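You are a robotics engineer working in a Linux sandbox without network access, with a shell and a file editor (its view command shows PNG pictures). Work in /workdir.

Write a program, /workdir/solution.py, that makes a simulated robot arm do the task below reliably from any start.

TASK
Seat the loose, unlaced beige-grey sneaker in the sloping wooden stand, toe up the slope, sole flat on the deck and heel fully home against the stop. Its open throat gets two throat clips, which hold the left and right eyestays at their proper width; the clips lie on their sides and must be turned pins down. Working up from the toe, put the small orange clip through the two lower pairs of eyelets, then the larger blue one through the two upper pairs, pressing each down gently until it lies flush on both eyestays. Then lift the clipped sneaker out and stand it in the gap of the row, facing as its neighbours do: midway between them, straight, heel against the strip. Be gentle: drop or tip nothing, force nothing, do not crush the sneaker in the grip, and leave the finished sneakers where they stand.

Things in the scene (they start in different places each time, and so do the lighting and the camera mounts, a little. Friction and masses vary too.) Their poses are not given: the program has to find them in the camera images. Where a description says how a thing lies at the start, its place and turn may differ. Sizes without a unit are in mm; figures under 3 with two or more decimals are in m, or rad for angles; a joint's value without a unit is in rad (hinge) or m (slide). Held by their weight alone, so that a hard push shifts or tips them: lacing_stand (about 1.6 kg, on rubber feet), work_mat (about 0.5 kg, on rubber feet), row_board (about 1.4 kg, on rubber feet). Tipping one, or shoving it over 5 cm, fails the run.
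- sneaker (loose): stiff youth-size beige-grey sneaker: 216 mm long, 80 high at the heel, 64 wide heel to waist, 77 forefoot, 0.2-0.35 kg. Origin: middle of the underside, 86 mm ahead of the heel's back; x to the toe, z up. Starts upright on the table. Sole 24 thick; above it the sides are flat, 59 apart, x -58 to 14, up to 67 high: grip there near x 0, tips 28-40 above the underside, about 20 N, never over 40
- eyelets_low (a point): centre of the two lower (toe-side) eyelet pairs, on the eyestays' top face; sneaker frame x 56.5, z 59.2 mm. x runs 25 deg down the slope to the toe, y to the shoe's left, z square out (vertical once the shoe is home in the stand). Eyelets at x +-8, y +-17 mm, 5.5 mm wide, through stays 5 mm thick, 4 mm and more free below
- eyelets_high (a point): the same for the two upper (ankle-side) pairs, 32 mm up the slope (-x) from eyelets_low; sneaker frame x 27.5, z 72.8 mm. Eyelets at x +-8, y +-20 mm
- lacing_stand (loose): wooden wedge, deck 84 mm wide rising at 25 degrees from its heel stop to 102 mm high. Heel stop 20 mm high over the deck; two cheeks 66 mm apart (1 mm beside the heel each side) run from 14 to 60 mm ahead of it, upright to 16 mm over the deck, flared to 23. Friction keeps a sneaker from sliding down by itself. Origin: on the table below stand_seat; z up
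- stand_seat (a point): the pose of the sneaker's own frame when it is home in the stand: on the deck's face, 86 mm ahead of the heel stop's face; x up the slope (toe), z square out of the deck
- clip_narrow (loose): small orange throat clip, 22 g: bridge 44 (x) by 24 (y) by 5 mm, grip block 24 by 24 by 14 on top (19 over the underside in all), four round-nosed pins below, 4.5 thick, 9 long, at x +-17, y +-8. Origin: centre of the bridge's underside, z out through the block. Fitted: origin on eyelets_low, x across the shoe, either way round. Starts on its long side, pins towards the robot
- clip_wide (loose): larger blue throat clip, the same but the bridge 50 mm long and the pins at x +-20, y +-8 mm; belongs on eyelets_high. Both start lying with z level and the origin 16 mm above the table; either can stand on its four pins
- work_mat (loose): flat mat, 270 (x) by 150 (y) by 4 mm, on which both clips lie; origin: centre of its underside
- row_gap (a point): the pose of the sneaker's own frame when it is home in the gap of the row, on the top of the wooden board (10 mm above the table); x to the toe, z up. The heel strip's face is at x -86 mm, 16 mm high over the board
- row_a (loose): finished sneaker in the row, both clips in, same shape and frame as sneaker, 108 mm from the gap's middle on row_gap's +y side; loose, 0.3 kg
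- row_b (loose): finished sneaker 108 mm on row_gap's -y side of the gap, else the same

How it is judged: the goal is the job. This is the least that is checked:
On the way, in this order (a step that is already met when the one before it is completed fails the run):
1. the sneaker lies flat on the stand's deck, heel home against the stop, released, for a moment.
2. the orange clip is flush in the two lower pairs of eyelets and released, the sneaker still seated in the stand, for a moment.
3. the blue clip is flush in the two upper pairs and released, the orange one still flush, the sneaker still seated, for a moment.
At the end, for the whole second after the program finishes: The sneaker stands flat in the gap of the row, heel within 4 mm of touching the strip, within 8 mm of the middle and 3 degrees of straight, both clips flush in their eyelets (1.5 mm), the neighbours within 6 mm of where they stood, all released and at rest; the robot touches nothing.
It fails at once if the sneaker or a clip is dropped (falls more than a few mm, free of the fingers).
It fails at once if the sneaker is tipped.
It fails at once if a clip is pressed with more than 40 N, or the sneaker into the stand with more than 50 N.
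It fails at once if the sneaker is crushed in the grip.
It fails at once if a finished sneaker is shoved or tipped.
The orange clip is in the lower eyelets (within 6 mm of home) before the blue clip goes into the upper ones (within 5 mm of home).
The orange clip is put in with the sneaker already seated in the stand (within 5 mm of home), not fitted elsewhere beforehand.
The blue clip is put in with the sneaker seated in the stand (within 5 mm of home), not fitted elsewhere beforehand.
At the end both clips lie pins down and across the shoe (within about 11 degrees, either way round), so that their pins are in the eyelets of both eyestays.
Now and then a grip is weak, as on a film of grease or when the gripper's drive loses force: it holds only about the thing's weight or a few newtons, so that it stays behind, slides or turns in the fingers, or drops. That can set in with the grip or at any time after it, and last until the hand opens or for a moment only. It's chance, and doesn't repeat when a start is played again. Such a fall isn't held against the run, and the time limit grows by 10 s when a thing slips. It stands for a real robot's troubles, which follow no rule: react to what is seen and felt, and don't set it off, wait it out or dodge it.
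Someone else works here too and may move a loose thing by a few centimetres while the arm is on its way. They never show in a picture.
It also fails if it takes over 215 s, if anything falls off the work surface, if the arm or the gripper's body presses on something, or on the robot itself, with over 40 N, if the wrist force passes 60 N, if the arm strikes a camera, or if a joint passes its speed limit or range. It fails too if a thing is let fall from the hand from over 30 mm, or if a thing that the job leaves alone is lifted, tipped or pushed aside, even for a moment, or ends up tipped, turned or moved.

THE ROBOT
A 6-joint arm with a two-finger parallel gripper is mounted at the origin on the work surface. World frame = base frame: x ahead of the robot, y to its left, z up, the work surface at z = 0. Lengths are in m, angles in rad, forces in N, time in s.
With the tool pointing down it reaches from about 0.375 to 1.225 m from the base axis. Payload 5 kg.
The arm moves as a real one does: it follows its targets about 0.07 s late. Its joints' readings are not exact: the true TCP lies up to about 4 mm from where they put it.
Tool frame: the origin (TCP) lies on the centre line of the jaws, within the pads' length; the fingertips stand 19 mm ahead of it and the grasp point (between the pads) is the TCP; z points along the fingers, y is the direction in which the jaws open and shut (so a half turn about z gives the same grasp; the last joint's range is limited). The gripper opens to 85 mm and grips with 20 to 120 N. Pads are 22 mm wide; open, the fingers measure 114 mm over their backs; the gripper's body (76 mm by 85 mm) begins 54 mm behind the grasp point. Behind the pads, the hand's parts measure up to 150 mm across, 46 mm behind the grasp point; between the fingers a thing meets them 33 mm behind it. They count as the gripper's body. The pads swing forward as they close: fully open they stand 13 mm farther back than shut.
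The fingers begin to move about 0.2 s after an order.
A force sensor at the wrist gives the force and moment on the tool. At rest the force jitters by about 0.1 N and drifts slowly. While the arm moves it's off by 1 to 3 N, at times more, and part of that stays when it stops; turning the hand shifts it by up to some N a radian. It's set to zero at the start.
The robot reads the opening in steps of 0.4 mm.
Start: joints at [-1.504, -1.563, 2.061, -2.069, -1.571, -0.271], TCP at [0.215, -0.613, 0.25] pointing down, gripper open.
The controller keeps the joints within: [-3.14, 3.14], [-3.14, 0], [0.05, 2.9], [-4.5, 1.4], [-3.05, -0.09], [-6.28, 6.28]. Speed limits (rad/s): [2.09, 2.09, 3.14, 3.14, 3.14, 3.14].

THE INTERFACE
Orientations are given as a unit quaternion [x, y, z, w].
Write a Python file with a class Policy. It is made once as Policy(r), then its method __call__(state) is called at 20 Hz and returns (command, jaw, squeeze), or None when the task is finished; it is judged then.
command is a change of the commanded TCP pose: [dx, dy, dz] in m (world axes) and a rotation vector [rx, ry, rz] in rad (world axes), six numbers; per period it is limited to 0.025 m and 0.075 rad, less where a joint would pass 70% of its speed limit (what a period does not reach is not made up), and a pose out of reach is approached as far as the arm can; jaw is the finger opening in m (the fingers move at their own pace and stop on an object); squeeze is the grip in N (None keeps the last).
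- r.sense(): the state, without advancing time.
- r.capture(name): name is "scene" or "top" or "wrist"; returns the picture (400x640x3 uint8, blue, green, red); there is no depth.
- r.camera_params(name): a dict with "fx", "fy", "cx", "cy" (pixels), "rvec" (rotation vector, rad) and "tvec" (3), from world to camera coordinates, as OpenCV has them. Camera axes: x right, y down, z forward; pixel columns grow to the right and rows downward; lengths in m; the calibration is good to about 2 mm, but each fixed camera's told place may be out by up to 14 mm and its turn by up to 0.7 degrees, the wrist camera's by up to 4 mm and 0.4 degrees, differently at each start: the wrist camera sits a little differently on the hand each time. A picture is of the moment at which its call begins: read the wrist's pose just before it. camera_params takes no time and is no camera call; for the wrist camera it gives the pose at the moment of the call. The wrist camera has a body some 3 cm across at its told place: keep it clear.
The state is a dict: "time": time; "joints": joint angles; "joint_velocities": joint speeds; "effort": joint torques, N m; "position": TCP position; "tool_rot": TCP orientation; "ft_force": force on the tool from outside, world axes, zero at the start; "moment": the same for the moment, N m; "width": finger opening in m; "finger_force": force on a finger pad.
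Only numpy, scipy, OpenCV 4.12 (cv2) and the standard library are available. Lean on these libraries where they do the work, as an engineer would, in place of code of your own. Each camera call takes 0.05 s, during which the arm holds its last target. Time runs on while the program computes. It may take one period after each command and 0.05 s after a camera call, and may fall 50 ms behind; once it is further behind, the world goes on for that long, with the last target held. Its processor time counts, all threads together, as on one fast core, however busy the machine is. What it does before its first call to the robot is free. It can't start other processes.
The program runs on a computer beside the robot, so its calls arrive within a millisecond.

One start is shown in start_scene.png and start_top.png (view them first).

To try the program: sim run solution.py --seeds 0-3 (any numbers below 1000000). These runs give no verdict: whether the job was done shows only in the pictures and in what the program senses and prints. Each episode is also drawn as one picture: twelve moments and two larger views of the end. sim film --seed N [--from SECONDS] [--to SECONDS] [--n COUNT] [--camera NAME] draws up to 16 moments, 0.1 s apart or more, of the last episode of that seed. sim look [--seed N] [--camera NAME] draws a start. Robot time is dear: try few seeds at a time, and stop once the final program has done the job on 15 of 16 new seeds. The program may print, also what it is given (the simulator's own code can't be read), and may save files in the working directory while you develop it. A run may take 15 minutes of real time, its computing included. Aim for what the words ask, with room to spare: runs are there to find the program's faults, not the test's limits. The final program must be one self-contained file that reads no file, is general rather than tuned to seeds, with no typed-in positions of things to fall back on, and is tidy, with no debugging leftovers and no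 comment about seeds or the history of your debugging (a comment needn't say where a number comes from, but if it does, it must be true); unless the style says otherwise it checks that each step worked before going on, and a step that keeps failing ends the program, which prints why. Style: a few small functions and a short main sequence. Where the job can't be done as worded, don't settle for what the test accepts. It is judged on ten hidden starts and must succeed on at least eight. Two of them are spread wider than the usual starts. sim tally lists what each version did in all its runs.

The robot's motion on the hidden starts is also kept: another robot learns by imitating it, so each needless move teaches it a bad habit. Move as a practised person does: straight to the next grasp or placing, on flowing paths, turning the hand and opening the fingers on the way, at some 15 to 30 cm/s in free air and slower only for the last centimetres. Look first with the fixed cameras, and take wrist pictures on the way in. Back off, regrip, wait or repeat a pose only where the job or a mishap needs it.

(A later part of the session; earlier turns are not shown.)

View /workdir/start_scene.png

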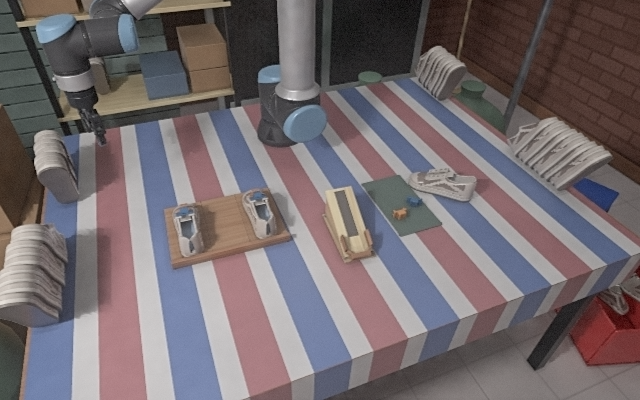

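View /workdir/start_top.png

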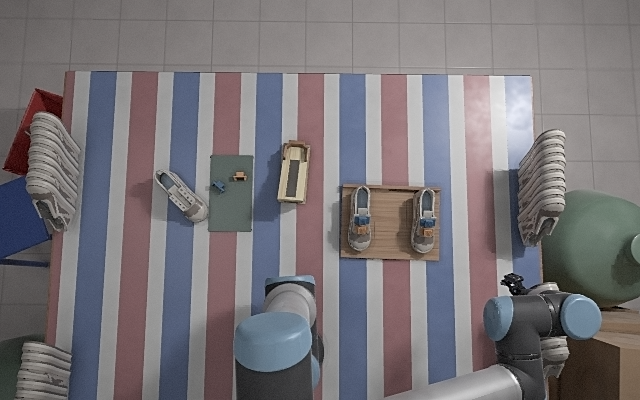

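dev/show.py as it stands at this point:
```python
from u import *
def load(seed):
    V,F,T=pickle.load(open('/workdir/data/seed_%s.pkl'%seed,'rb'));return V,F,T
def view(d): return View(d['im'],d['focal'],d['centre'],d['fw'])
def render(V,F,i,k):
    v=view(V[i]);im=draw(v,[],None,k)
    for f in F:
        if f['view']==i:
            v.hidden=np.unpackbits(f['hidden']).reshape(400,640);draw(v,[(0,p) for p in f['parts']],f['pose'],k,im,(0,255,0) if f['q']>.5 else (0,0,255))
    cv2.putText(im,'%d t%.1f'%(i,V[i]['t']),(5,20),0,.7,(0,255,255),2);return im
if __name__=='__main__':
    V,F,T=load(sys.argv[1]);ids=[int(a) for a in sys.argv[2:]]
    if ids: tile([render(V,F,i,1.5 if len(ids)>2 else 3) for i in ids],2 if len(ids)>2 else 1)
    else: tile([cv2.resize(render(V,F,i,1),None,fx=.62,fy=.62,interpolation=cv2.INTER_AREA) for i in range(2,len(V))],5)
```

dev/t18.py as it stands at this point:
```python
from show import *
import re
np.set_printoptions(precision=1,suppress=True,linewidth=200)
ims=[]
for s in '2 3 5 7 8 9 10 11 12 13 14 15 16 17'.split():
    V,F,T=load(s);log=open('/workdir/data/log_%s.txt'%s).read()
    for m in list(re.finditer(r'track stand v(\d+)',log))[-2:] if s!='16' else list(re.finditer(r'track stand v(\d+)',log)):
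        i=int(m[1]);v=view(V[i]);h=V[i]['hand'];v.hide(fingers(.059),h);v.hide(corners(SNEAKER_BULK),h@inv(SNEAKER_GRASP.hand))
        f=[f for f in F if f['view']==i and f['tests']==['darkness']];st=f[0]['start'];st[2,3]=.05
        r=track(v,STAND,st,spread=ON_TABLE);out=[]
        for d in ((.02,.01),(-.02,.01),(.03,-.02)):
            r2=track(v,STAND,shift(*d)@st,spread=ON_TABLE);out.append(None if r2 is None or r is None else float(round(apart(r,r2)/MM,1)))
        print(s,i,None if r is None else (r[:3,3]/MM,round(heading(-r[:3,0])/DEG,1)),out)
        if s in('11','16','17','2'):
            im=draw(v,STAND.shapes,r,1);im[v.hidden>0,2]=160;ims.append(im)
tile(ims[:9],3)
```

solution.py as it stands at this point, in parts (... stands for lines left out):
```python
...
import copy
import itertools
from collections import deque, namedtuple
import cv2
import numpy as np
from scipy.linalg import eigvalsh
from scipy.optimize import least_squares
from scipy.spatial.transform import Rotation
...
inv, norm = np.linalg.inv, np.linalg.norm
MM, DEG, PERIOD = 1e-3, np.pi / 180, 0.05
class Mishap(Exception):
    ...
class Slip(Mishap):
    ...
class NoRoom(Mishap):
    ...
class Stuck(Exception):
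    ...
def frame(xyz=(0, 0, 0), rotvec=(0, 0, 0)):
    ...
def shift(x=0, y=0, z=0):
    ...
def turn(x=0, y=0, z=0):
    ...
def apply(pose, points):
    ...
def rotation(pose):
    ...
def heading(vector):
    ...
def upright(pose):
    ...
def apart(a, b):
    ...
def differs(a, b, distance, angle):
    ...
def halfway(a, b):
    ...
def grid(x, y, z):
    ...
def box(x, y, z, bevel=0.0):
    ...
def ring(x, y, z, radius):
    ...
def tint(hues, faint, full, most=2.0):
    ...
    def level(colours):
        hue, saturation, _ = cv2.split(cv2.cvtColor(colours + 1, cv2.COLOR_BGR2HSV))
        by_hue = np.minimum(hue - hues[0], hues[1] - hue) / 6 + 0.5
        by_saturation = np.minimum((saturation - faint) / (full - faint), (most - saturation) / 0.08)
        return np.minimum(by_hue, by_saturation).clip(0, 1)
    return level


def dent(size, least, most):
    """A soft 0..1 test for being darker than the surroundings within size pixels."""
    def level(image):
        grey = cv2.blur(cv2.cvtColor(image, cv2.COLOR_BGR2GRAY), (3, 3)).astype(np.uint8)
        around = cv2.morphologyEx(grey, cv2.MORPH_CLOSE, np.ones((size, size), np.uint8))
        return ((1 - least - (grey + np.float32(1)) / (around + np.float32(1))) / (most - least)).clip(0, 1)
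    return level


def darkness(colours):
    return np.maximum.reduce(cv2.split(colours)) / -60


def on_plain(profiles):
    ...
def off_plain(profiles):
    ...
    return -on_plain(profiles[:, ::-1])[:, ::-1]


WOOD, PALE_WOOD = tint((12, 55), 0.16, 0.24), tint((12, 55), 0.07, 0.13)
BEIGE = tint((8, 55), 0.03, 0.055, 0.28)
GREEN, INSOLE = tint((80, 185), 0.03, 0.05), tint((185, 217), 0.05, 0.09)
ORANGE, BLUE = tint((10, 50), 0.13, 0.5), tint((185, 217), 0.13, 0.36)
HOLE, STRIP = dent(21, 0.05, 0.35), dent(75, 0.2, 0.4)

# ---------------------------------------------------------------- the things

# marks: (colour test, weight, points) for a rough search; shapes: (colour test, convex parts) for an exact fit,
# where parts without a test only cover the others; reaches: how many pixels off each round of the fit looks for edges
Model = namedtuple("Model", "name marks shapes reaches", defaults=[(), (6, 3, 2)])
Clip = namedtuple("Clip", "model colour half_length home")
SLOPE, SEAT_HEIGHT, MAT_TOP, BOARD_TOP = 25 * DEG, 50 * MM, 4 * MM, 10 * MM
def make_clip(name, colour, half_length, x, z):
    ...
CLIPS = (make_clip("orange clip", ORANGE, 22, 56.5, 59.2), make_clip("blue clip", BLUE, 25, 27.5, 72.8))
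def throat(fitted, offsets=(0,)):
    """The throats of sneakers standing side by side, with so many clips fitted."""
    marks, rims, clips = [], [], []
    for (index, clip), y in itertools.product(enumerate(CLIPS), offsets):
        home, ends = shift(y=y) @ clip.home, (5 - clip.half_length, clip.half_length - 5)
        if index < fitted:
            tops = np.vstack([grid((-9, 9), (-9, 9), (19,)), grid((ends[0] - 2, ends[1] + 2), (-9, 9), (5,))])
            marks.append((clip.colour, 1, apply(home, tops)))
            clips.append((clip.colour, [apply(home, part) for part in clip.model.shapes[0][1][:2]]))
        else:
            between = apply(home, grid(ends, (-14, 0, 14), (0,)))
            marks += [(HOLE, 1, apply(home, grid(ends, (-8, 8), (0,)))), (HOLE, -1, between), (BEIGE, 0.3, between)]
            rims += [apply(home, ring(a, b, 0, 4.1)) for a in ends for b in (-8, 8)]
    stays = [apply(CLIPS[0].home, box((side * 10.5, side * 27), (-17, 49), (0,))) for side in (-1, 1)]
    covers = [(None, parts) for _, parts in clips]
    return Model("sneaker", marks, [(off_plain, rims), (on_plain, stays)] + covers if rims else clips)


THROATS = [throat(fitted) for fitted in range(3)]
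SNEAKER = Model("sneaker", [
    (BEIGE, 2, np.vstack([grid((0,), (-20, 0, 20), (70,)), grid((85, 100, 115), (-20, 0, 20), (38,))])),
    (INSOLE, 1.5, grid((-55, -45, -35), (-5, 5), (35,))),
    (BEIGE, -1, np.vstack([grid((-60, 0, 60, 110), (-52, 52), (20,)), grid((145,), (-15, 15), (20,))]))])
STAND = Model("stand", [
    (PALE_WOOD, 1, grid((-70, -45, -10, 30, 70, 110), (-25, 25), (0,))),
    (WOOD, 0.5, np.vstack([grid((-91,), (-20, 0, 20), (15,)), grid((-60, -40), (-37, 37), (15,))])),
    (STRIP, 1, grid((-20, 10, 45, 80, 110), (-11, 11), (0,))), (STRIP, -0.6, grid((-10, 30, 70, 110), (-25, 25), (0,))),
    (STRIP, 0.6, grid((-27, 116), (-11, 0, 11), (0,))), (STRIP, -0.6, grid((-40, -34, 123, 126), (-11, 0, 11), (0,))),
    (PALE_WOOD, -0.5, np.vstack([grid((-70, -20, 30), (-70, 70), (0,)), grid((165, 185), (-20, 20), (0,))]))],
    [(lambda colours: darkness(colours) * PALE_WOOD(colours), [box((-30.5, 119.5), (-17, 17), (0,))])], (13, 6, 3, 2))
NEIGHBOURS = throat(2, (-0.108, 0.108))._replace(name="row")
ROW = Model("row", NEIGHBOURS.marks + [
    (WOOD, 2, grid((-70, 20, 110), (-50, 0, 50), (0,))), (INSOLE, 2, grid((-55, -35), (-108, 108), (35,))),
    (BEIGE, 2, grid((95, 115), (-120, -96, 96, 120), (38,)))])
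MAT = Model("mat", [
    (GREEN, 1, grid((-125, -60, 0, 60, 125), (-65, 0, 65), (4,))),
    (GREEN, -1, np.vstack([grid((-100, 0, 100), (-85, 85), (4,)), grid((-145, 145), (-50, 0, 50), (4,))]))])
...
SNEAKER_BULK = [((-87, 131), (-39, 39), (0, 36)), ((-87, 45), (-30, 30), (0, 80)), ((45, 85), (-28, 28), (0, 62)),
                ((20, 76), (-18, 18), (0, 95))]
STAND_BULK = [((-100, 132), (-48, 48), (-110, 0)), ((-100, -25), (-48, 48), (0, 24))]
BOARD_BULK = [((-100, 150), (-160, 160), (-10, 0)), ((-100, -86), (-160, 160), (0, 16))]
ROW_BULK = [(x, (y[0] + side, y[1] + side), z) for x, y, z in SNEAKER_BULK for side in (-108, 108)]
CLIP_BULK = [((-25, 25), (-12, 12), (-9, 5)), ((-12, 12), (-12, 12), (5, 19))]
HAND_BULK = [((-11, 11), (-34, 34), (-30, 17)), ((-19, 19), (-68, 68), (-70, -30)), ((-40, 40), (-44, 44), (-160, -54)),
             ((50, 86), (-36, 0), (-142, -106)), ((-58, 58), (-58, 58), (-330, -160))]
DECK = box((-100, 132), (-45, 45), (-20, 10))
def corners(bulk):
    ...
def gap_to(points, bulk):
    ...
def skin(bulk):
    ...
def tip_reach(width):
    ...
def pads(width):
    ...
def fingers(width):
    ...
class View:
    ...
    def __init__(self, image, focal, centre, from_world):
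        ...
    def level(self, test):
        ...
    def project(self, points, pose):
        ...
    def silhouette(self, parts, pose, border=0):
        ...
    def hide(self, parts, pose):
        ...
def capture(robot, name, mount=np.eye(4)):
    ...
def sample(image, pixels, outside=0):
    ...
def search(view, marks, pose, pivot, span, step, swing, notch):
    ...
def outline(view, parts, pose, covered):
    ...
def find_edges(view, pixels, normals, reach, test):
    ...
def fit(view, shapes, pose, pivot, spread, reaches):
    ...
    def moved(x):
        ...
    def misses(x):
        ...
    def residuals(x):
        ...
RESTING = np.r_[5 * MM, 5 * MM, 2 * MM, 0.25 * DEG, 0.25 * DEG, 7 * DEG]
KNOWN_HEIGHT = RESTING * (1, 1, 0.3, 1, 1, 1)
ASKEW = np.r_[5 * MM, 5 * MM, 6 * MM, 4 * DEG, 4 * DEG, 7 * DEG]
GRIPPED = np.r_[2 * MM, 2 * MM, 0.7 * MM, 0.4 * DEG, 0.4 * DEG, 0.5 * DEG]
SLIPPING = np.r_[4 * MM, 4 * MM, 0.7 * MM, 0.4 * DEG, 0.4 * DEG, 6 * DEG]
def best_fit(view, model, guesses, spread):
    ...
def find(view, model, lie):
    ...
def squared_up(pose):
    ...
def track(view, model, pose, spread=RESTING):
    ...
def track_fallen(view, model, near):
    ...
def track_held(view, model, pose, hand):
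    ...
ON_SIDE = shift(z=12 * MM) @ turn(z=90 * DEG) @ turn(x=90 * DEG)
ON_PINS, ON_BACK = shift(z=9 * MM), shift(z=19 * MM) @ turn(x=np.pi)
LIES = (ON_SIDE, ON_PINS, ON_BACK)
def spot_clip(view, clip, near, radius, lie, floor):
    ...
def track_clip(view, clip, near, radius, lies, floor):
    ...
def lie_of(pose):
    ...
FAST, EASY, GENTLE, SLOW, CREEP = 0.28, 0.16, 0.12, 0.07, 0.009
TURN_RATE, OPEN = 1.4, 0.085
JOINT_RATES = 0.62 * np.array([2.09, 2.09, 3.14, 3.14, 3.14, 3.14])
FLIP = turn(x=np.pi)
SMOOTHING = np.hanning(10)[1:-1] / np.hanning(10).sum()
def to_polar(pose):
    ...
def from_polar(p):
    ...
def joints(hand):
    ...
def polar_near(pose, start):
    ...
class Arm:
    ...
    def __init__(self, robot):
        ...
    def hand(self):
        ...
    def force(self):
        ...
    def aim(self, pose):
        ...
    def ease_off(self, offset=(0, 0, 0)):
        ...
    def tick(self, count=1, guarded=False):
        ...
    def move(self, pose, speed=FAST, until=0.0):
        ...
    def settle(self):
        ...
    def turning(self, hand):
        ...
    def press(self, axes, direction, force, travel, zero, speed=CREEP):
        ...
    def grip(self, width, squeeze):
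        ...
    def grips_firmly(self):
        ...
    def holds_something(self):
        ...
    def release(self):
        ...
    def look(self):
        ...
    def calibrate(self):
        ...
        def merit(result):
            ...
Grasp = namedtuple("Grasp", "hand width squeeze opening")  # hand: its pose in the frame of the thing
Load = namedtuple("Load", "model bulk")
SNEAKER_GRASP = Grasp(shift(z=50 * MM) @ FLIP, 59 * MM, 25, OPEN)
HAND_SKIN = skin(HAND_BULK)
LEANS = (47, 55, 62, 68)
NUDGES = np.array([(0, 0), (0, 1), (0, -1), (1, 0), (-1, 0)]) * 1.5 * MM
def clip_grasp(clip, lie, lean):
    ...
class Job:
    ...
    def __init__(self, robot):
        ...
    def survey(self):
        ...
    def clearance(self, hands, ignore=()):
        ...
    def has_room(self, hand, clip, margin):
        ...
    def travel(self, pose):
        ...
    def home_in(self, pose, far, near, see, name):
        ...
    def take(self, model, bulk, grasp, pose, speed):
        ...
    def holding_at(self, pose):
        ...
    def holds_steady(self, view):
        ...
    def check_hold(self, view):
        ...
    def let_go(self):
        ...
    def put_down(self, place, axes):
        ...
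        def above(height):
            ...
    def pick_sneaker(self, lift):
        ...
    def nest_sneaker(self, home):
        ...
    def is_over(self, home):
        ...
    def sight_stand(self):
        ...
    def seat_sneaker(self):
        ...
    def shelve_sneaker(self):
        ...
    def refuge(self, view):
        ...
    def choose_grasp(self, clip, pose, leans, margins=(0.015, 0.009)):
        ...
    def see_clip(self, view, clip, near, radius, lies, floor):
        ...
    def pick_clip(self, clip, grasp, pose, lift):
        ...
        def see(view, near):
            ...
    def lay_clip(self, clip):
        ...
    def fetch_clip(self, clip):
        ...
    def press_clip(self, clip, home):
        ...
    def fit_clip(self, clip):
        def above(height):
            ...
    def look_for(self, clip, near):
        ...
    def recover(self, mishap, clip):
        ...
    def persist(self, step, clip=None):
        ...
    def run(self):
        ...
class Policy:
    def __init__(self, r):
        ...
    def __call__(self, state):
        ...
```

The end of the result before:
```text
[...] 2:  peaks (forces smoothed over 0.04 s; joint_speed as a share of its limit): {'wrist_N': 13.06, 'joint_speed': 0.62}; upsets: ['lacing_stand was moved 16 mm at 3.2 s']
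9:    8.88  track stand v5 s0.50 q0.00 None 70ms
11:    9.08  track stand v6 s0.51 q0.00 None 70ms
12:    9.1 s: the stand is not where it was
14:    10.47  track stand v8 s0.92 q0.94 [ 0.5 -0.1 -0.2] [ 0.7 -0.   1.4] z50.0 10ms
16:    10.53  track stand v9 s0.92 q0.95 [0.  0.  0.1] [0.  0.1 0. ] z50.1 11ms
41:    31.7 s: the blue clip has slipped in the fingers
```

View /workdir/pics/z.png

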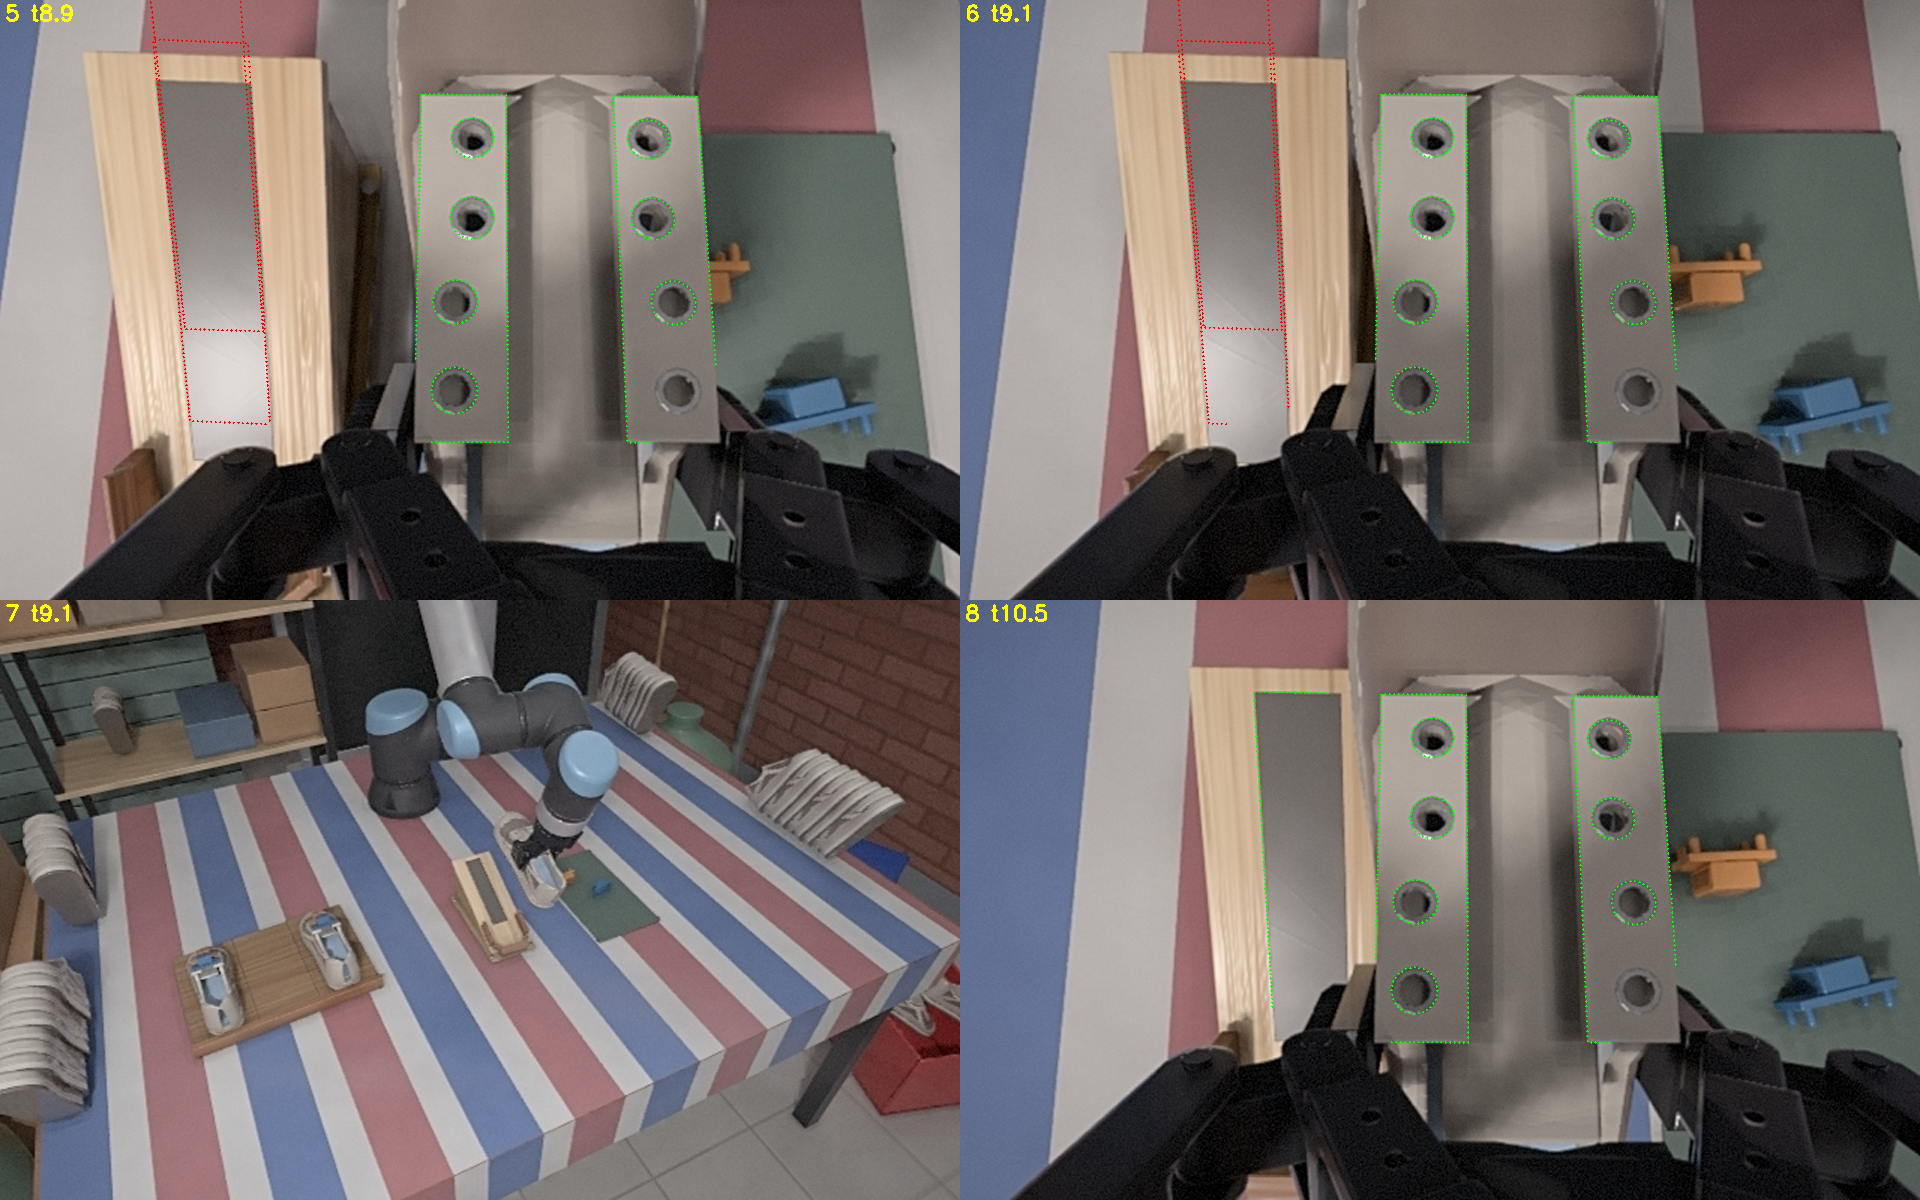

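```bash
cd /workdir/dev && python3 t17.py | sed 's/.*seat/seat/' > /tmp/before.txt; cd .. && python3 - <<'E'
s=open('solution.py').read()
s=s.replace('''def dent(size, least, most):
    """A soft 0..1 test for being darker than the surroundings within size pixels."""
    def level(image):
        grey = cv2.blur(cv2.cvtColor(image, cv2.COLOR_BGR2GRAY), (3, 3)).astype(np.uint8)
        around = cv2.morphologyEx(grey, cv2.MORPH_CLOSE, np.ones((size, size), np.uint8))
        return ((1 - least - (grey + np.float32(1)) / (around + np.float32(1))) / (most - least)).clip(0, 1)
    return level
''','''def dent(quality, size, least, most):
    """A soft 0..1 test for having less of a quality than the surroundings within size pixels."""
    def level(image):
        here = cv2.blur(quality(image), (3, 3)).astype(np.uint8)
        around = cv2.morphologyEx(here, cv2.MORPH_CLOSE, np.ones((size, size), np.uint8))
        return ((1 - least - (here + np.float32(1)) / (around + np.float32(1))) / (most - least)).clip(0, 1)
    return level


def brightness(colours):
    return cv2.cvtColor(colours, cv2.COLOR_BGR2GRAY)


def yellowness(colours):
    return (colours[..., 1] - colours[..., 0]).clip(0) + 10
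''')
s=s.replace("HOLE, STRIP = dent(21, 0.05, 0.35), dent(75, 0.2, 0.4)","HOLE, STRIP = dent(brightness, 21, 0.05, 0.35), dent(yellowness, 75, 0.2, 0.45)")
open('solution.py','w').write(s)
E
cd dev; python3 t17.py | sed 's/.*seat/seat/' > /tmp/after.txt; paste /tmp/before.txt /tmp/after.txt | sed 's/row[^\t]*//g'
cat > t18.py <<'E'
from show import *
import re
np.set_printoptions(precision=1,suppress=True,linewidth=200)
for s in [str(i) for i in range(14,33)]+['205','206','207']:
    V,F,T=load(s);log=open('/workdir/data/log_%s.txt'%s).read()
    for m in list(re.finditer(r'track stand v(\d+)',log)):
        i=int(m[1]);v=view(V[i]);h=V[i]['hand'];v.hide(fingers(.059),h);v.hide(corners(SNEAKER_BULK),h@inv(SNEAKER_GRASP.hand))
        f=[f for f in F if f['view']==i and len(f['parts'])==1];st=f[0]['start'];st[2,3]=.05
        r=track(v,STAND,st,spread=KNOWN_HEIGHT);out=[]
        for d in ((.02,.01),(-.02,.01),(.03,-.02),(-.035,-.02)):
            r2=track(v,STAND,shift(*d)@st,spread=KNOWN_HEIGHT);out.append(None if r2 is None or r is None else float(round(apart(r,r2)/MM,1)))
        print(s,i,None if r is None else (r[:3,3]/MM,round(heading(-r[:3,0])/DEG,1)),out)
E
python3 t18.py
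```

```text
seat [670.   33.3] 7 0.95 rev 0.70 	seat [670.   33.3] 7 0.83 rev 0.59 
seat [620. -30.] -3 0.96 rev 0.61 	seat [620.  -33.3] -3 0.84 rev 0.57 
seat [636.7  46.7] 13 0.97 rev 0.65 	seat [636.7  50. ] 13 0.86 rev 0.60 
seat [606.7  53.3] 3 0.94 rev 0.66 	seat [603.3  53.3] 3 0.80 rev 0.59 
seat [680.   13.3] 3 0.98 rev 0.71 	seat [680.   13.3] 3 0.83 rev 0.62 
seat [610.  50.] 3 0.97 rev 0.70 	seat [610.  50.] 3 0.89 rev 0.58 
seat [606.7 -63.3] -10 0.98 rev 0.66 	seat [606.7 -63.3] -10 0.87 rev 0.62 
seat [ 600. -110.] 7 0.95 rev 0.76 	seat [ 600. -110.] 7 0.89 rev 0.59 
seat [566.7 -46.7] 10 0.96 rev 0.67 	seat [566.7 -46.7] 10 0.84 rev 0.62 
seat [510. -10.] -0 0.96 rev 0.68 	seat [510. -10.] -0 0.89 rev 0.62 
seat [623.3 -73.3] -10 0.97 rev 0.73 	seat [623.3 -73.3] -10 0.90 rev 0.64 
seat [560. -90.] 10 0.99 rev 0.65 	seat [560. -90.] 13 0.87 rev 0.59 
seat [536.7  50. ] -10 0.98 rev 0.68 	seat [536.7  50. ] -10 0.89 rev 0.60 
seat [463.3  36.7] 13 0.97 rev 0.68 	seat [463.3  36.7] 13 0.85 rev 0.60 
seat [596.7 -30. ] -13 0.84 rev 0.57 	seat [593.3 -33.3] -13 0.79 rev 0.57 
seat [583.3  36.7] -7 0.97 rev 0.68 	seat [586.7  36.7] -7 0.83 rev 0.56 
seat [623.3  53.3] -3 0.95 rev 0.71 	seat [623.3  53.3] -3 0.84 rev 0.58 
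seat [600.   96.7] 13 0.94 rev 0.65 	seat [603.3  96.7] 13 0.87 rev 0.60 
seat [ 563.3 -130. ] -0 0.98 rev 0.71 	seat [ 563.3 -133.3] -3 0.88 rev 0.63 
seat [ 560.  -123.3] -3 0.80 rev 0.72 	seat [ 573.3 -123.3] -3 0.82 rev 0.59 
seat [436.7 -50. ] 7 0.95 rev 0.68 	seat [436.7 -53.3] 3 0.89 rev 0.64 
seat [620.   66.7] 3 0.93 rev 0.71 	seat [620.   66.7] 3 0.85 rev 0.60 
seat [486.7 -90. ] 13 0.96 rev 0.65 	seat [486.7 -90. ] 13 0.87 rev 0.59 
seat [646.7 -40. ] 7 0.97 rev 0.67 	seat [646.7 -40. ] 7 0.85 rev 0.61 
seat [436.7 -90. ] 7 0.95 rev 0.69 	seat [436.7 -93.3] 7 0.89 rev 0.61 
seat [473.3 -60. ] -13 0.99 rev 0.73 	seat [473.3 -60. ] -13 0.90 rev 0.61 
seat [533.3  46.7] -10 0.95 rev 0.67 	seat [533.3  46.7] -10 0.84 rev 0.54 
seat [500. 100.] -13 0.97 rev 0.67 	seat [500. 100.] -13 0.80 rev 0.58 
seat [643.3 -83.3] 17 0.96 rev 0.68 	seat [643.3 -86.7] 13 0.84 rev 0.59 
seat [636.7  43.3] 10 0.93 rev 0.73 	seat [636.7  43.3] 10 0.87 rev 0.60 
seat [450.   43.3] -3 0.95 rev 0.70 	seat [450.  40.] -3 0.82 rev 0.57 
seat [613.3 -50. ] -10 0.99 rev 0.70 	seat [610. -50.] -10 0.87 rev 0.63 
seat [546.7  33.3] -3 0.97 rev 0.67 	seat [546.7  33.3] -3 0.84 rev 0.57 
seat [526.7 -56.7] -10 0.97 rev 0.68 	seat [526.7 -60. ] -10 0.86 rev 0.63 
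seat [473.3 100. ] -13 0.97 rev 0.64 	seat [473.3 100. ] -13 0.86 rev 0.59 
seat [526.7  76.7] -17 0.98 rev 0.69 	seat [530.   76.7] -13 0.83 rev 0.55 
14 11 (array([671. ,  20.9,  50. ]), np.float64(4.6)) [0.0, 0.0, 0.0, 0.0]
14 12 (array([671.2,  20.9,  50.6]), np.float64(4.8)) [0.0, 0.0, 0.0, 0.0]
15 5 (array([620.8, -37.8,  50.7]), np.float64(-5.1)) [0.0, 0.0, 0.0, 0.0]
15 6 (array([619.8, -37.4,  49.6]), np.float64(-4.2)) [0.0, 0.0, 0.0, 0.0]
16 6 (array([643.1,  65.9,  50.1]), np.float64(13.0)) [0.0, 0.0, 0.0, 0.0]
16 7 (array([643. ,  65.9,  49.9]), np.float64(13.1)) [None, None, None, None]
16 14 (array([643.4,  66.2,  50.1]), np.float64(13.1)) [0.0, 0.0, 0.0, 0.0]
16 15 (array([643.4,  66. ,  49.9]), np.float64(13.1)) [0.0, 0.0, 0.0, 0.0]
17 5 (array([622.4,  47.4,  50.3]), np.float64(4.3)) [0.0, 0.0, 0.0, 0.0]
17 6 (array([622.5,  47.3,  50.2]), np.float64(4.5)) [0.0, 0.0, 0.0, 0.0]
18 6 (array([677.8,   8.5,  50.6]), np.float64(1.9)) [0.0, 0.0, 0.0, 0.0]
18 7 (array([677.9,   8.5,  50.4]), np.float64(2.0)) [0.0, 0.0, 0.0, 0.0]
19 5 None [None, None, None, None]
19 6 (array([597.8,  37.5,  49.9]), np.float64(1.1)) [0.0, 0.0, 0.0, 0.0]
20 6 (array([608.9, -48.1,  50.6]), np.float64(-9.7)) [0.0, 0.0, 0.0, 0.0]
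20 7 (array([609. , -48.2,  50.5]), np.float64(-9.7)) [0.0, 0.0, 0.0, 0.0]
21 6 (array([607.2, -84.4,  50. ]), np.float64(-11.3)) [0.0, 0.0, 0.0, 0.0]
21 7 (array([607.4, -84.5,  50. ]), np.float64(-11.2)) [0.0, 0.0, 0.0, 0.0]
22 5 (array([565.8, -84.6,  50.3]), np.float64(11.1)) [0.0, 0.0, 0.0, 0.0]
22 6 (array([565.9, -84.6,  50.4]), np.float64(11.2)) [0.0, 0.0, 0.0, 0.0]
23 6 (array([535.8,  64.3,  50.3]), np.float64(-8.4)) [0.0, 0.0, 0.0, 0.0]
23 7 (array([536. ,  64.3,  50.4]), np.float64(-8.3)) [0.0, 0.0, 0.0, 0.0]
24 6 (array([474. ,  22.1,  50.7]), np.float64(10.8)) [0.0, 0.0, 0.0, 0.0]
24 7 (array([474.1,  22.2,  50.6]), np.float64(10.9)) [0.0, 0.0, 0.0, 0.0]
25 5 (array([608.6, -26.7,  50.7]), np.float64(-12.2)) [0.0, 0.0, 0.0, 0.0]
25 6 (array([608.8, -26.7,  50.7]), np.float64(-12.2)) [0.0, 0.0, 0.0, 0.0]
26 5 (array([601.1,  32.1,  50.9]), np.float64(-4.5)) [0.0, 0.0, 0.0, 0.0]
26 6 (array([600.7,  31.8,  49.8]), np.float64(-4.2)) [0.1, 0.1, 0.1, 0.1]
27 6 (array([616.3,  64.4,  50.3]), np.float64(-2.6)) [0.0, 0.0, 0.0, 0.0]
27 7 (array([616.5,  64.4,  50.4]), np.float64(-2.5)) [0.0, 0.0, 0.0, 0.0]
28 5 (array([606.6,  83.6,  50.7]), np.float64(12.7)) [0.0, 0.0, 0.0, 0.0]
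28 6 (array([606.8,  83.5,  50.6]), np.float64(12.8)) [0.0, 0.0, 0.0, 0.0]
29 5 (array([ 564.5, -130.8,   50.9]), np.float64(-3.2)) [0.0, 0.0, 0.0, 0.0]
29 6 (array([ 564.7, -131. ,   50.7]), np.float64(-3.0)) [0.1, 0.1, 0.1, 0.1]
30 5 (array([ 585.7, -119.4,   49.9]), np.float64(-6.2)) [0.1, 0.0, 0.0, 0.0]
30 6 (array([ 586.1, -119.1,   49.6]), np.float64(-6.0)) [0.0, 0.0, 0.0, 0.0]
31 5 (array([423.2, -52.2,  49.9]), np.float64(3.3)) [0.0, 0.0, 0.0, 0.0]
31 6 (array([423.4, -52.2,  49.9]), np.float64(3.3)) [0.0, 0.0, 0.0, 0.0]
32 5 (array([619.5,  45.7,  51.1]), np.float64(4.3)) [0.0, 0.0, 0.0, 0.0]
32 6 (array([620. ,  45.9,  50.9]), np.float64(4.4)) [0.1, 0.1, 0.1, 0.1]
205 6 (array([ 596.8, -118.8,   51.5]), np.float64(6.1)) [0.0, 0.0, 0.0, 0.0]
205 7 (array([ 595.9, -118.2,   51.5]), np.float64(6.2)) [None, None, None, None]
206 6 (array([573.3, -44.1,  50.8]), np.float64(10.3)) [0.1, 0.1, 0.1, 0.1]
206 7 (array([573.2, -44.1,  50.4]), np.float64(10.6)) [0.0, 0.0, 0.0, 0.0]
207 5 (array([535.8,  -7.3,  50. ]), np.float64(-2.2)) [0.2, 0.0, 0.0, 0.0]
207 6 None [None, None, None, None]
207 8 (array([536.1,  -6.5,  50. ]), np.float64(-1.8)) [0.0, 0.0, 0.0, 0.0]
207 9 (array([536.1,  -6.6,  50.1]), np.float64(-1.7)) [0.0, 0.0, 0.0, 0.0]
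```

```bash
cd /workdir/dev && cat > t28.py <<'E'
from show import *
ims=[]
for s,i,d in (('19',5,(0,0)),('207',6,(0,0)),('16',7,(.02,.01)),('205',7,(.02,.01))):
    V,F,T=load(s);v=view(V[i]);h=V[i]['hand'];v.hide(fingers(.059),h);v.hide(corners(SNEAKER_BULK),h@inv(SNEAKER_GRASP.hand))
    f=[f for f in F if f['view']==i and len(f['parts'])==1];st=f[0]['start'];st[2,3]=.05;st=squared_up(shift(*d)@st)
    r,sc=search(v,STAND.marks,st,upright(st),.07,2.5*MM,25*DEG,5*DEG);e,q=best_fit(v,STAND,[r],KNOWN_HEIGHT);print(s,sc,q,r[:3,3]/MM,e[:3,3]/MM)
    im=draw(v,STAND.shapes,r,1,col=(0,0,255));draw(v,STAND.shapes,e,1,im);im[v.hidden>0,0]=160;ims+=[im,cv2.cvtColor(np.uint8(v.level(STRIP)*255),8),cv2.cvtColor(np.uint8(v.level(PALE_WOOD)*255),8)]
tile(ims,3)
E
python3 t28.py
```

View /workdir/pics/z.png

```text
19 0.9039938300848007 0.4951577305194865 [598.33  33.33  50.  ] [597.68  36.58  49.65]
207 0.6136801838874817 0.0019631731213508663 [506.67  -5.    50.  ] [519.13  -8.25  50.43]
16 0.6146652255556546 0.03288203162522659 [635.04  57.33  50.  ] [635.6   63.36  50.19]
205 0.8116748370230198 0.45077114622482334 [ 591.04 -124.61   50.  ] [ 595.99 -118.23   51.46]
```

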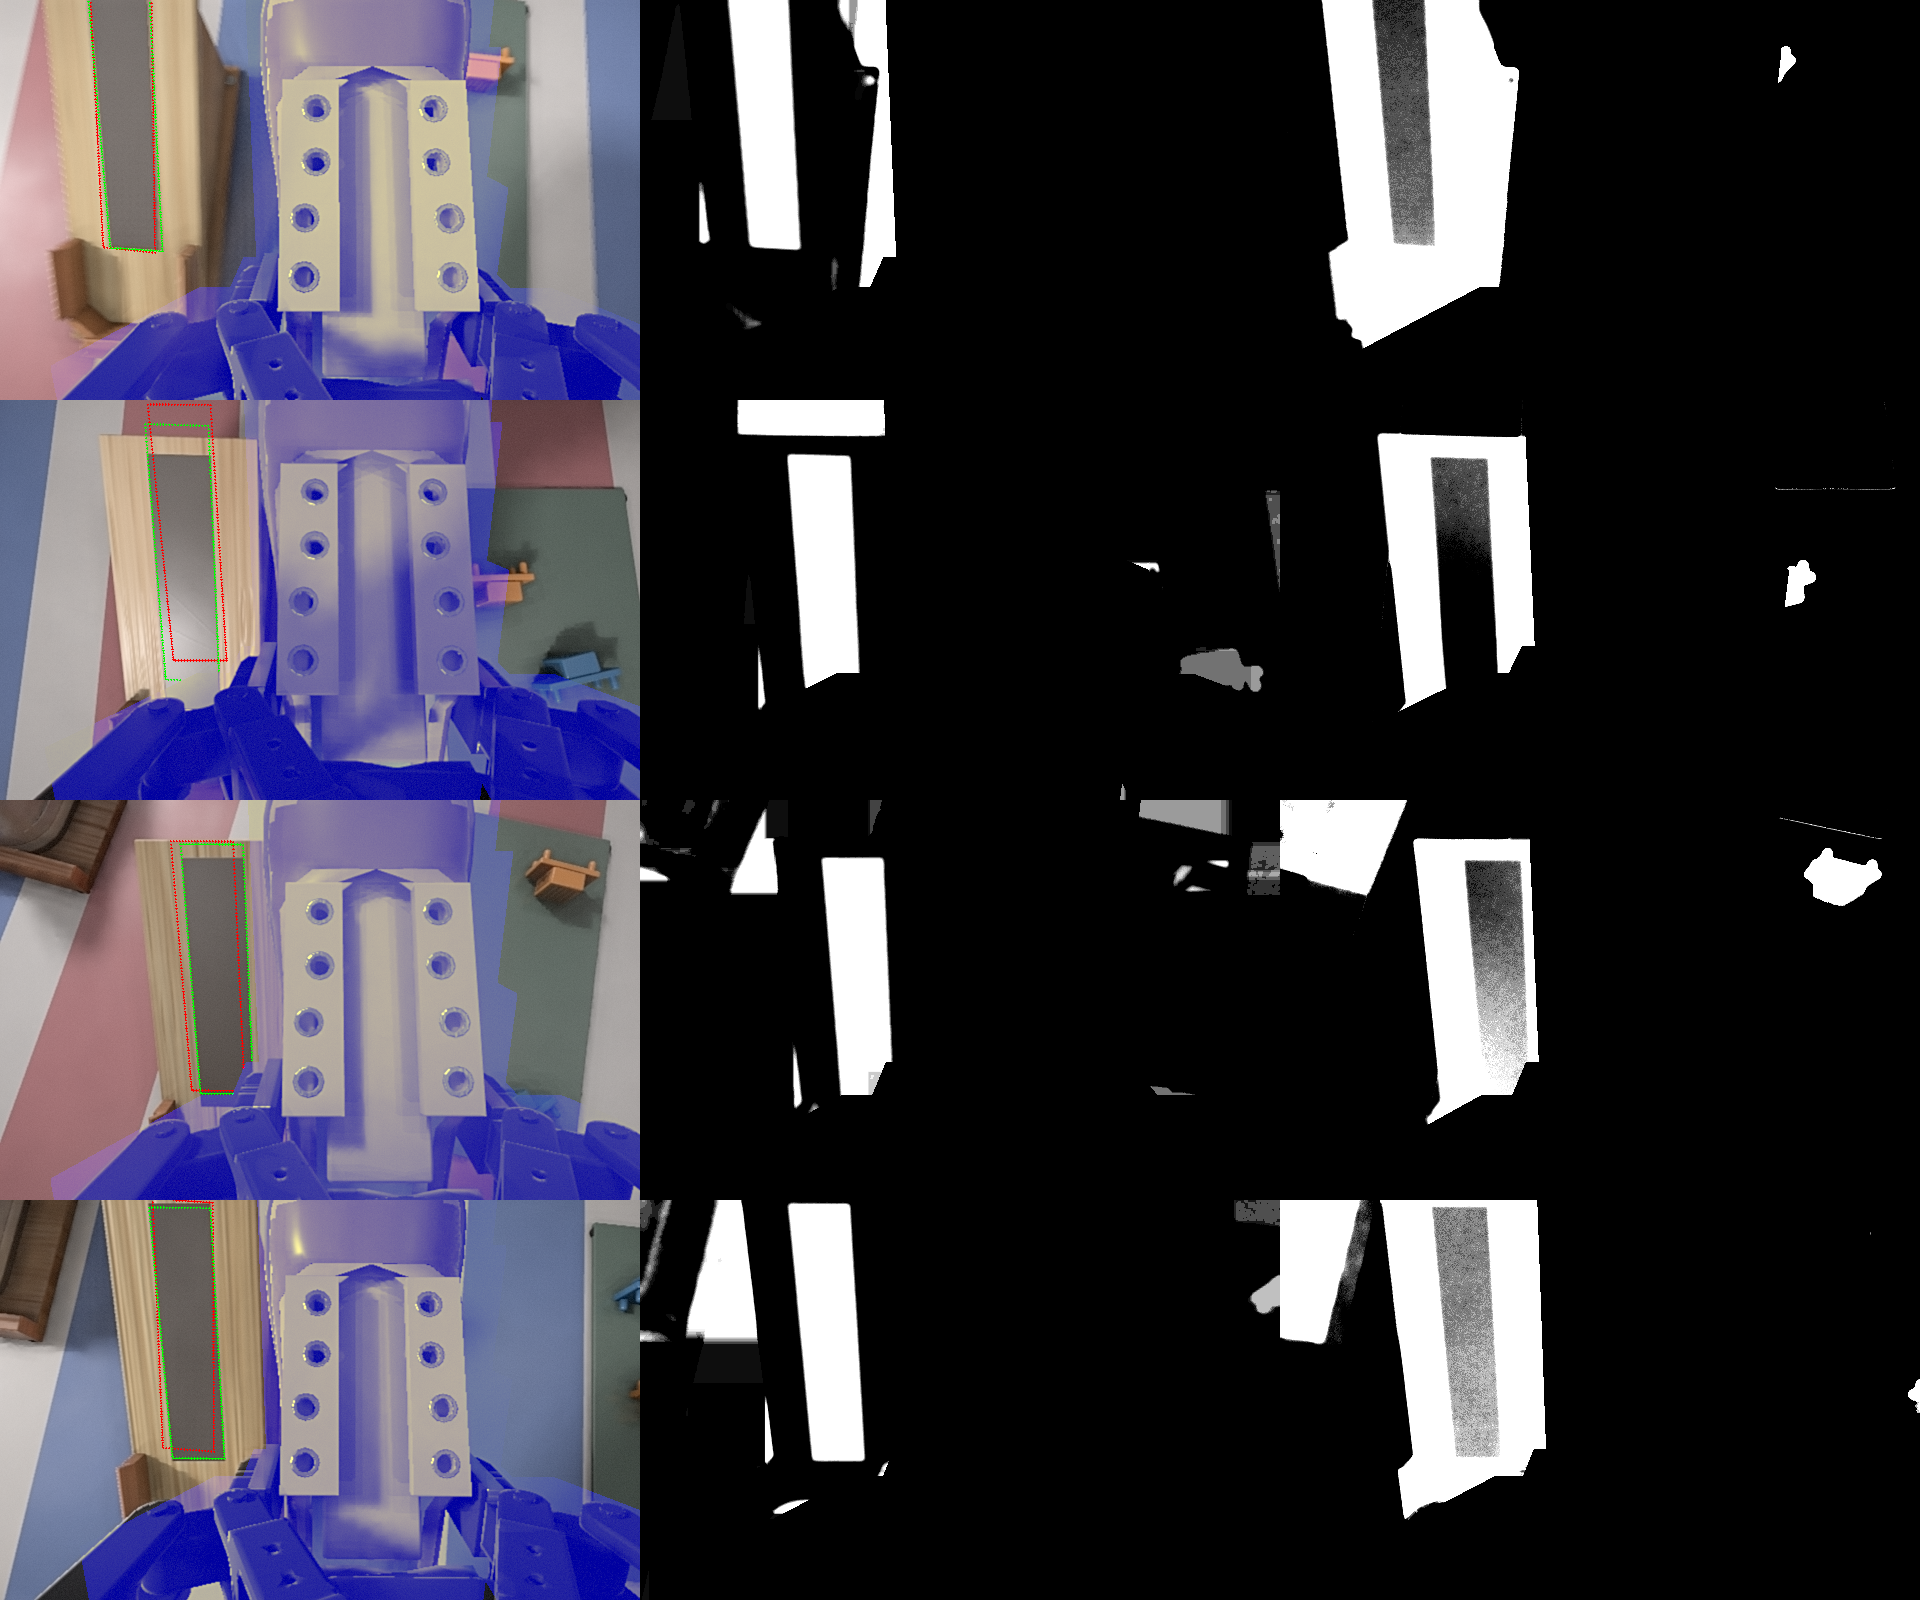

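```bash
cd /workdir && python3 - <<'E'
s=open('solution.py').read()
s=s.replace('''        around = cv2.morphologyEx(here, cv2.MORPH_CLOSE, np.ones((size, size), np.uint8))
''','''        closed = cv2.morphologyEx(np.pad(here, size, "edge"), cv2.MORPH_CLOSE, np.ones((size, size), np.uint8))
        around = closed[size:-size, size:-size]
''')
s=s.replace('''    [(lambda colours: darkness(colours) * PALE_WOOD(colours), [box((-30.5, 119.5), (-17, 17), (0,))])], (13, 6, 3, 2))''','''    [(lambda colours: darkness(colours) * PALE_WOOD(colours), [box((-30.5, 119.5), (-17, 17), (0,))])], (22, 9, 4, 2))''')
open('solution.py','w').write(s)
E
cd dev; python3 t18.py | grep -v "0.0, 0.0, 0.0, 0.0"; cat inj.py; grep -v "^ *[0-9.]*  held" ../data/log_205.txt | cut -c1-160 | tail -32
```

```text
16 6 (array([643.1,  65.9,  50. ]), np.float64(13.0)) [0.1, 0.1, 0.1, 0.1]
16 7 (array([643. ,  65.9,  49.9]), np.float64(13.1)) [0.2, 0.0, 0.0, 0.0]
16 14 (array([643.4,  66.2,  50.1]), np.float64(13.1)) [0.1, 0.0, 0.0, 0.0]
18 6 (array([677.9,   8.5,  50.6]), np.float64(1.9)) [0.1, 0.1, 0.1, 0.1]
21 6 (array([607.3, -84.4,  50.1]), np.float64(-11.3)) [0.1, 0.1, 0.1, 0.1]
22 5 (array([565.8, -84.6,  50.3]), np.float64(11.1)) [0.1, 0.0, 0.0, 0.0]
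25 5 (array([608.6, -26.8,  50.7]), np.float64(-12.2)) [0.1, 0.0, 0.0, 0.0]
26 5 (array([600.7,  30.8,  50.3]), np.float64(-5.1)) [0.0, 0.0, 0.1, 0.0]
28 5 (array([606.6,  83.6,  50.7]), np.float64(12.7)) [0.1, 0.1, 0.1, 0.1]
205 6 (array([ 596.9, -118.8,   51.5]), np.float64(6.1)) [0.2, 0.2, 0.2, 0.2]
205 7 None [None, None, None, None]
206 6 (array([573.3, -44.1,  50.8]), np.float64(10.4)) [0.3, 0.1, 0.1, 0.1]
207 5 (array([535.9,  -7.3,  50.1]), np.float64(-2.2)) [0.1, 0.0, 0.0, 0.0]
207 6 (array([536. ,  -6.5,  49.9]), np.float64(-1.7)) [0.1, 0.0, 0.0, 0.0]
207 9 (array([536.1,  -6.6,  50.1]), np.float64(-1.7)) [0.1, 0.1, 0.1, 0.1]

_g4=Arm.grip;_N=[]
def _g5(s,*a):
    yield from _g4(s,*a); _N.append(s.state['time'])
Arm.grip=_g5
_P2=Policy
class Policy(_P2):
    def __call__(s,st):
        c=_P2.__call__(s,st)
        if c is not None and len(_N)==INJ[0] and 0<st['time']-_N[-1]-INJ[1]<.3:
            print('inject',st['time'],st['position']/MM); c=(c[0],(.063 if INJ[0] in (1,4) else .028) if s.job.load else c[1],c[2])
        return c
    6.61  track sneaker v4 s1.00 q0.91 [ 0.2  0.2 -0.5] [ 0. -0. -0.] z6.7 15ms
    7.86  grip w58.4 f30.3 off [ 0.1 -0.2 -0.1] [ 0.  0. -0.] F [0.2 0.4 2.2] q [ 0.5 -1.3  2.2 -2.5 -1.6  1. ]
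    10.66  track stand v6 s0.88 q0.51 [ 4.4  8.3 -0.4] [-0.3  0.  -0.6] z51.5 67ms
    10.96  track stand v7 s0.88 q0.82 [ 0.7 -1.2  1.3] [0.  0.  0.1] z53.0 19ms
    12.71  press (0, 0, -1) True moved [-0.2  0.2 -0.2] F [ 1.1 -1.6  8.6] lag [ 0.5 -0.4 -1.5]
    13.16  press (-1, 0, 0) True moved [-2.1  0.1 -0.4] F [7.4 0.3 0.1] lag [-0.5 -0.1 -0.3]
    14.01  track sneaker v9 s0.88 q0.90 [-0.1 -0.2 -0.6] [-0.1  0.2  0.1] z57.6 18ms
    15.26  see orange clip v10 s0.88 q0.72 [-5.3  2.3 -6.7] [-0.   3.2  0. ] z18.3 48ms
    15.91  see orange clip v11 s0.88 q0.80 [-1.9  2.3  1.8] [-0.   0.3 -0. ] z20.5 48ms
    17.06  grip w22.2 f39.0 off [-0.   0.  -0.2] [-0. -0. -0.] F [-0.1 -0.1  2.9] q [ 0.  -1.1  1.9 -1.6 -1.5  3.3]
    20.11  track sneaker v13 s0.98 q0.92 [-9.5 -4.9 -2. ] [ 0.3 -0.1  0.1] z51.9 57ms
    20.51  track sneaker v14 s0.98 q0.95 [ 0.2 -1.  -0. ] [-0.1  0.  -0.1] z51.9 15ms
    22.71  press (0, 0, -1) True moved [  0.   -0.3 -11.2] F [-0.3 -2.1  8. ] lag [-0.   0.1 -0.4]
    24.96  see blue clip v16 s0.98 q0.65 [-6.6  0.6 -2.4] [ 0.  -2.4 -0. ] z16.6 53ms
    25.66  see blue clip v17 s0.98 q0.65 [1.3 4.  0.5] [-0.  -0.4  0. ] z20.6 48ms
    26.81  grip w22.5 f39.3 off [ 0.1 -0.  -0.1] [ 0.  0. -0.] F [-2.6 -0.1  5.4] q [ 0.1 -1.4  2.7 -3.2 -1.6  0.1]
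    27.0 s: the grip has given way
    28.71  see blue clip v18 s0.98 q0.00 None 4ms
    28.71  see blue clip v18 s0.98 q0.71 [ 5.4 -2.6 43.4] [-85.4 -84.5  56.6] z18.3 130ms
    28.93  see blue clip v19 s0.98 q0.73 [-0.3  2.   0.6] [-0.1 -0.5 -0. ] z20.3 43ms
    29.57  see blue clip v20 s0.98 q0.76 [-0.4  3.3  0.5] [ 0.  -0.5 -0. ] z23.6 55ms
    30.73  grip w22.2 f38.8 off [ 0.1 -0.  -0.1] [ 0.  0. -0.] F [-2.8 -0.   5.8] q [ 0.1 -1.4  2.7 -3.2 -1.6  0.2]
    32.67  track sneaker v22 s0.97 q0.76 [-0.3  0.8 -0.9] [ 0.1 -0.2  0.1] z51.0 49ms
    33.02  track sneaker v23 s0.97 q0.90 [-0.7 -0.5 -1.8] [-0.   0.  -0.1] z49.1 16ms
    35.17  press (0, 0, -1) True moved [  0.    0.  -10.9] F [0.4 0.  7.6] lag [-0.   0.  -0.5]
    38.38  track sneaker v25 s1.00 q0.71 [10.2  4.6 -3.6] [-0.1 -0.3  0.1] z50.1 43ms
    38.92  track sneaker v26 s1.00 q0.62 [0.4 0.  1. ] [-0.1 -0.1 -0.1] z51.2 39ms
    40.17  grip w58.8 f28.9 off [-0.1 -0.1 -0.2] [ 0. -0.  0.] F [-0.2  0.1  3.5] q [-0.4 -1.3  2.  -1.9 -1.8 -3.6]
    40.6 s: the sneaker has slipped in the fingers
    42.33  press (0, 0, -1) True moved [-0.1  0.1 -1.2] F [-0.6 -1.1  4.1] lag [ 0.1  0.  -0.2]
    Giving up: the sneaker can't be found, or lies so that it can't be taken
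    saved /workdir/data/run_543049412447.pkl
```

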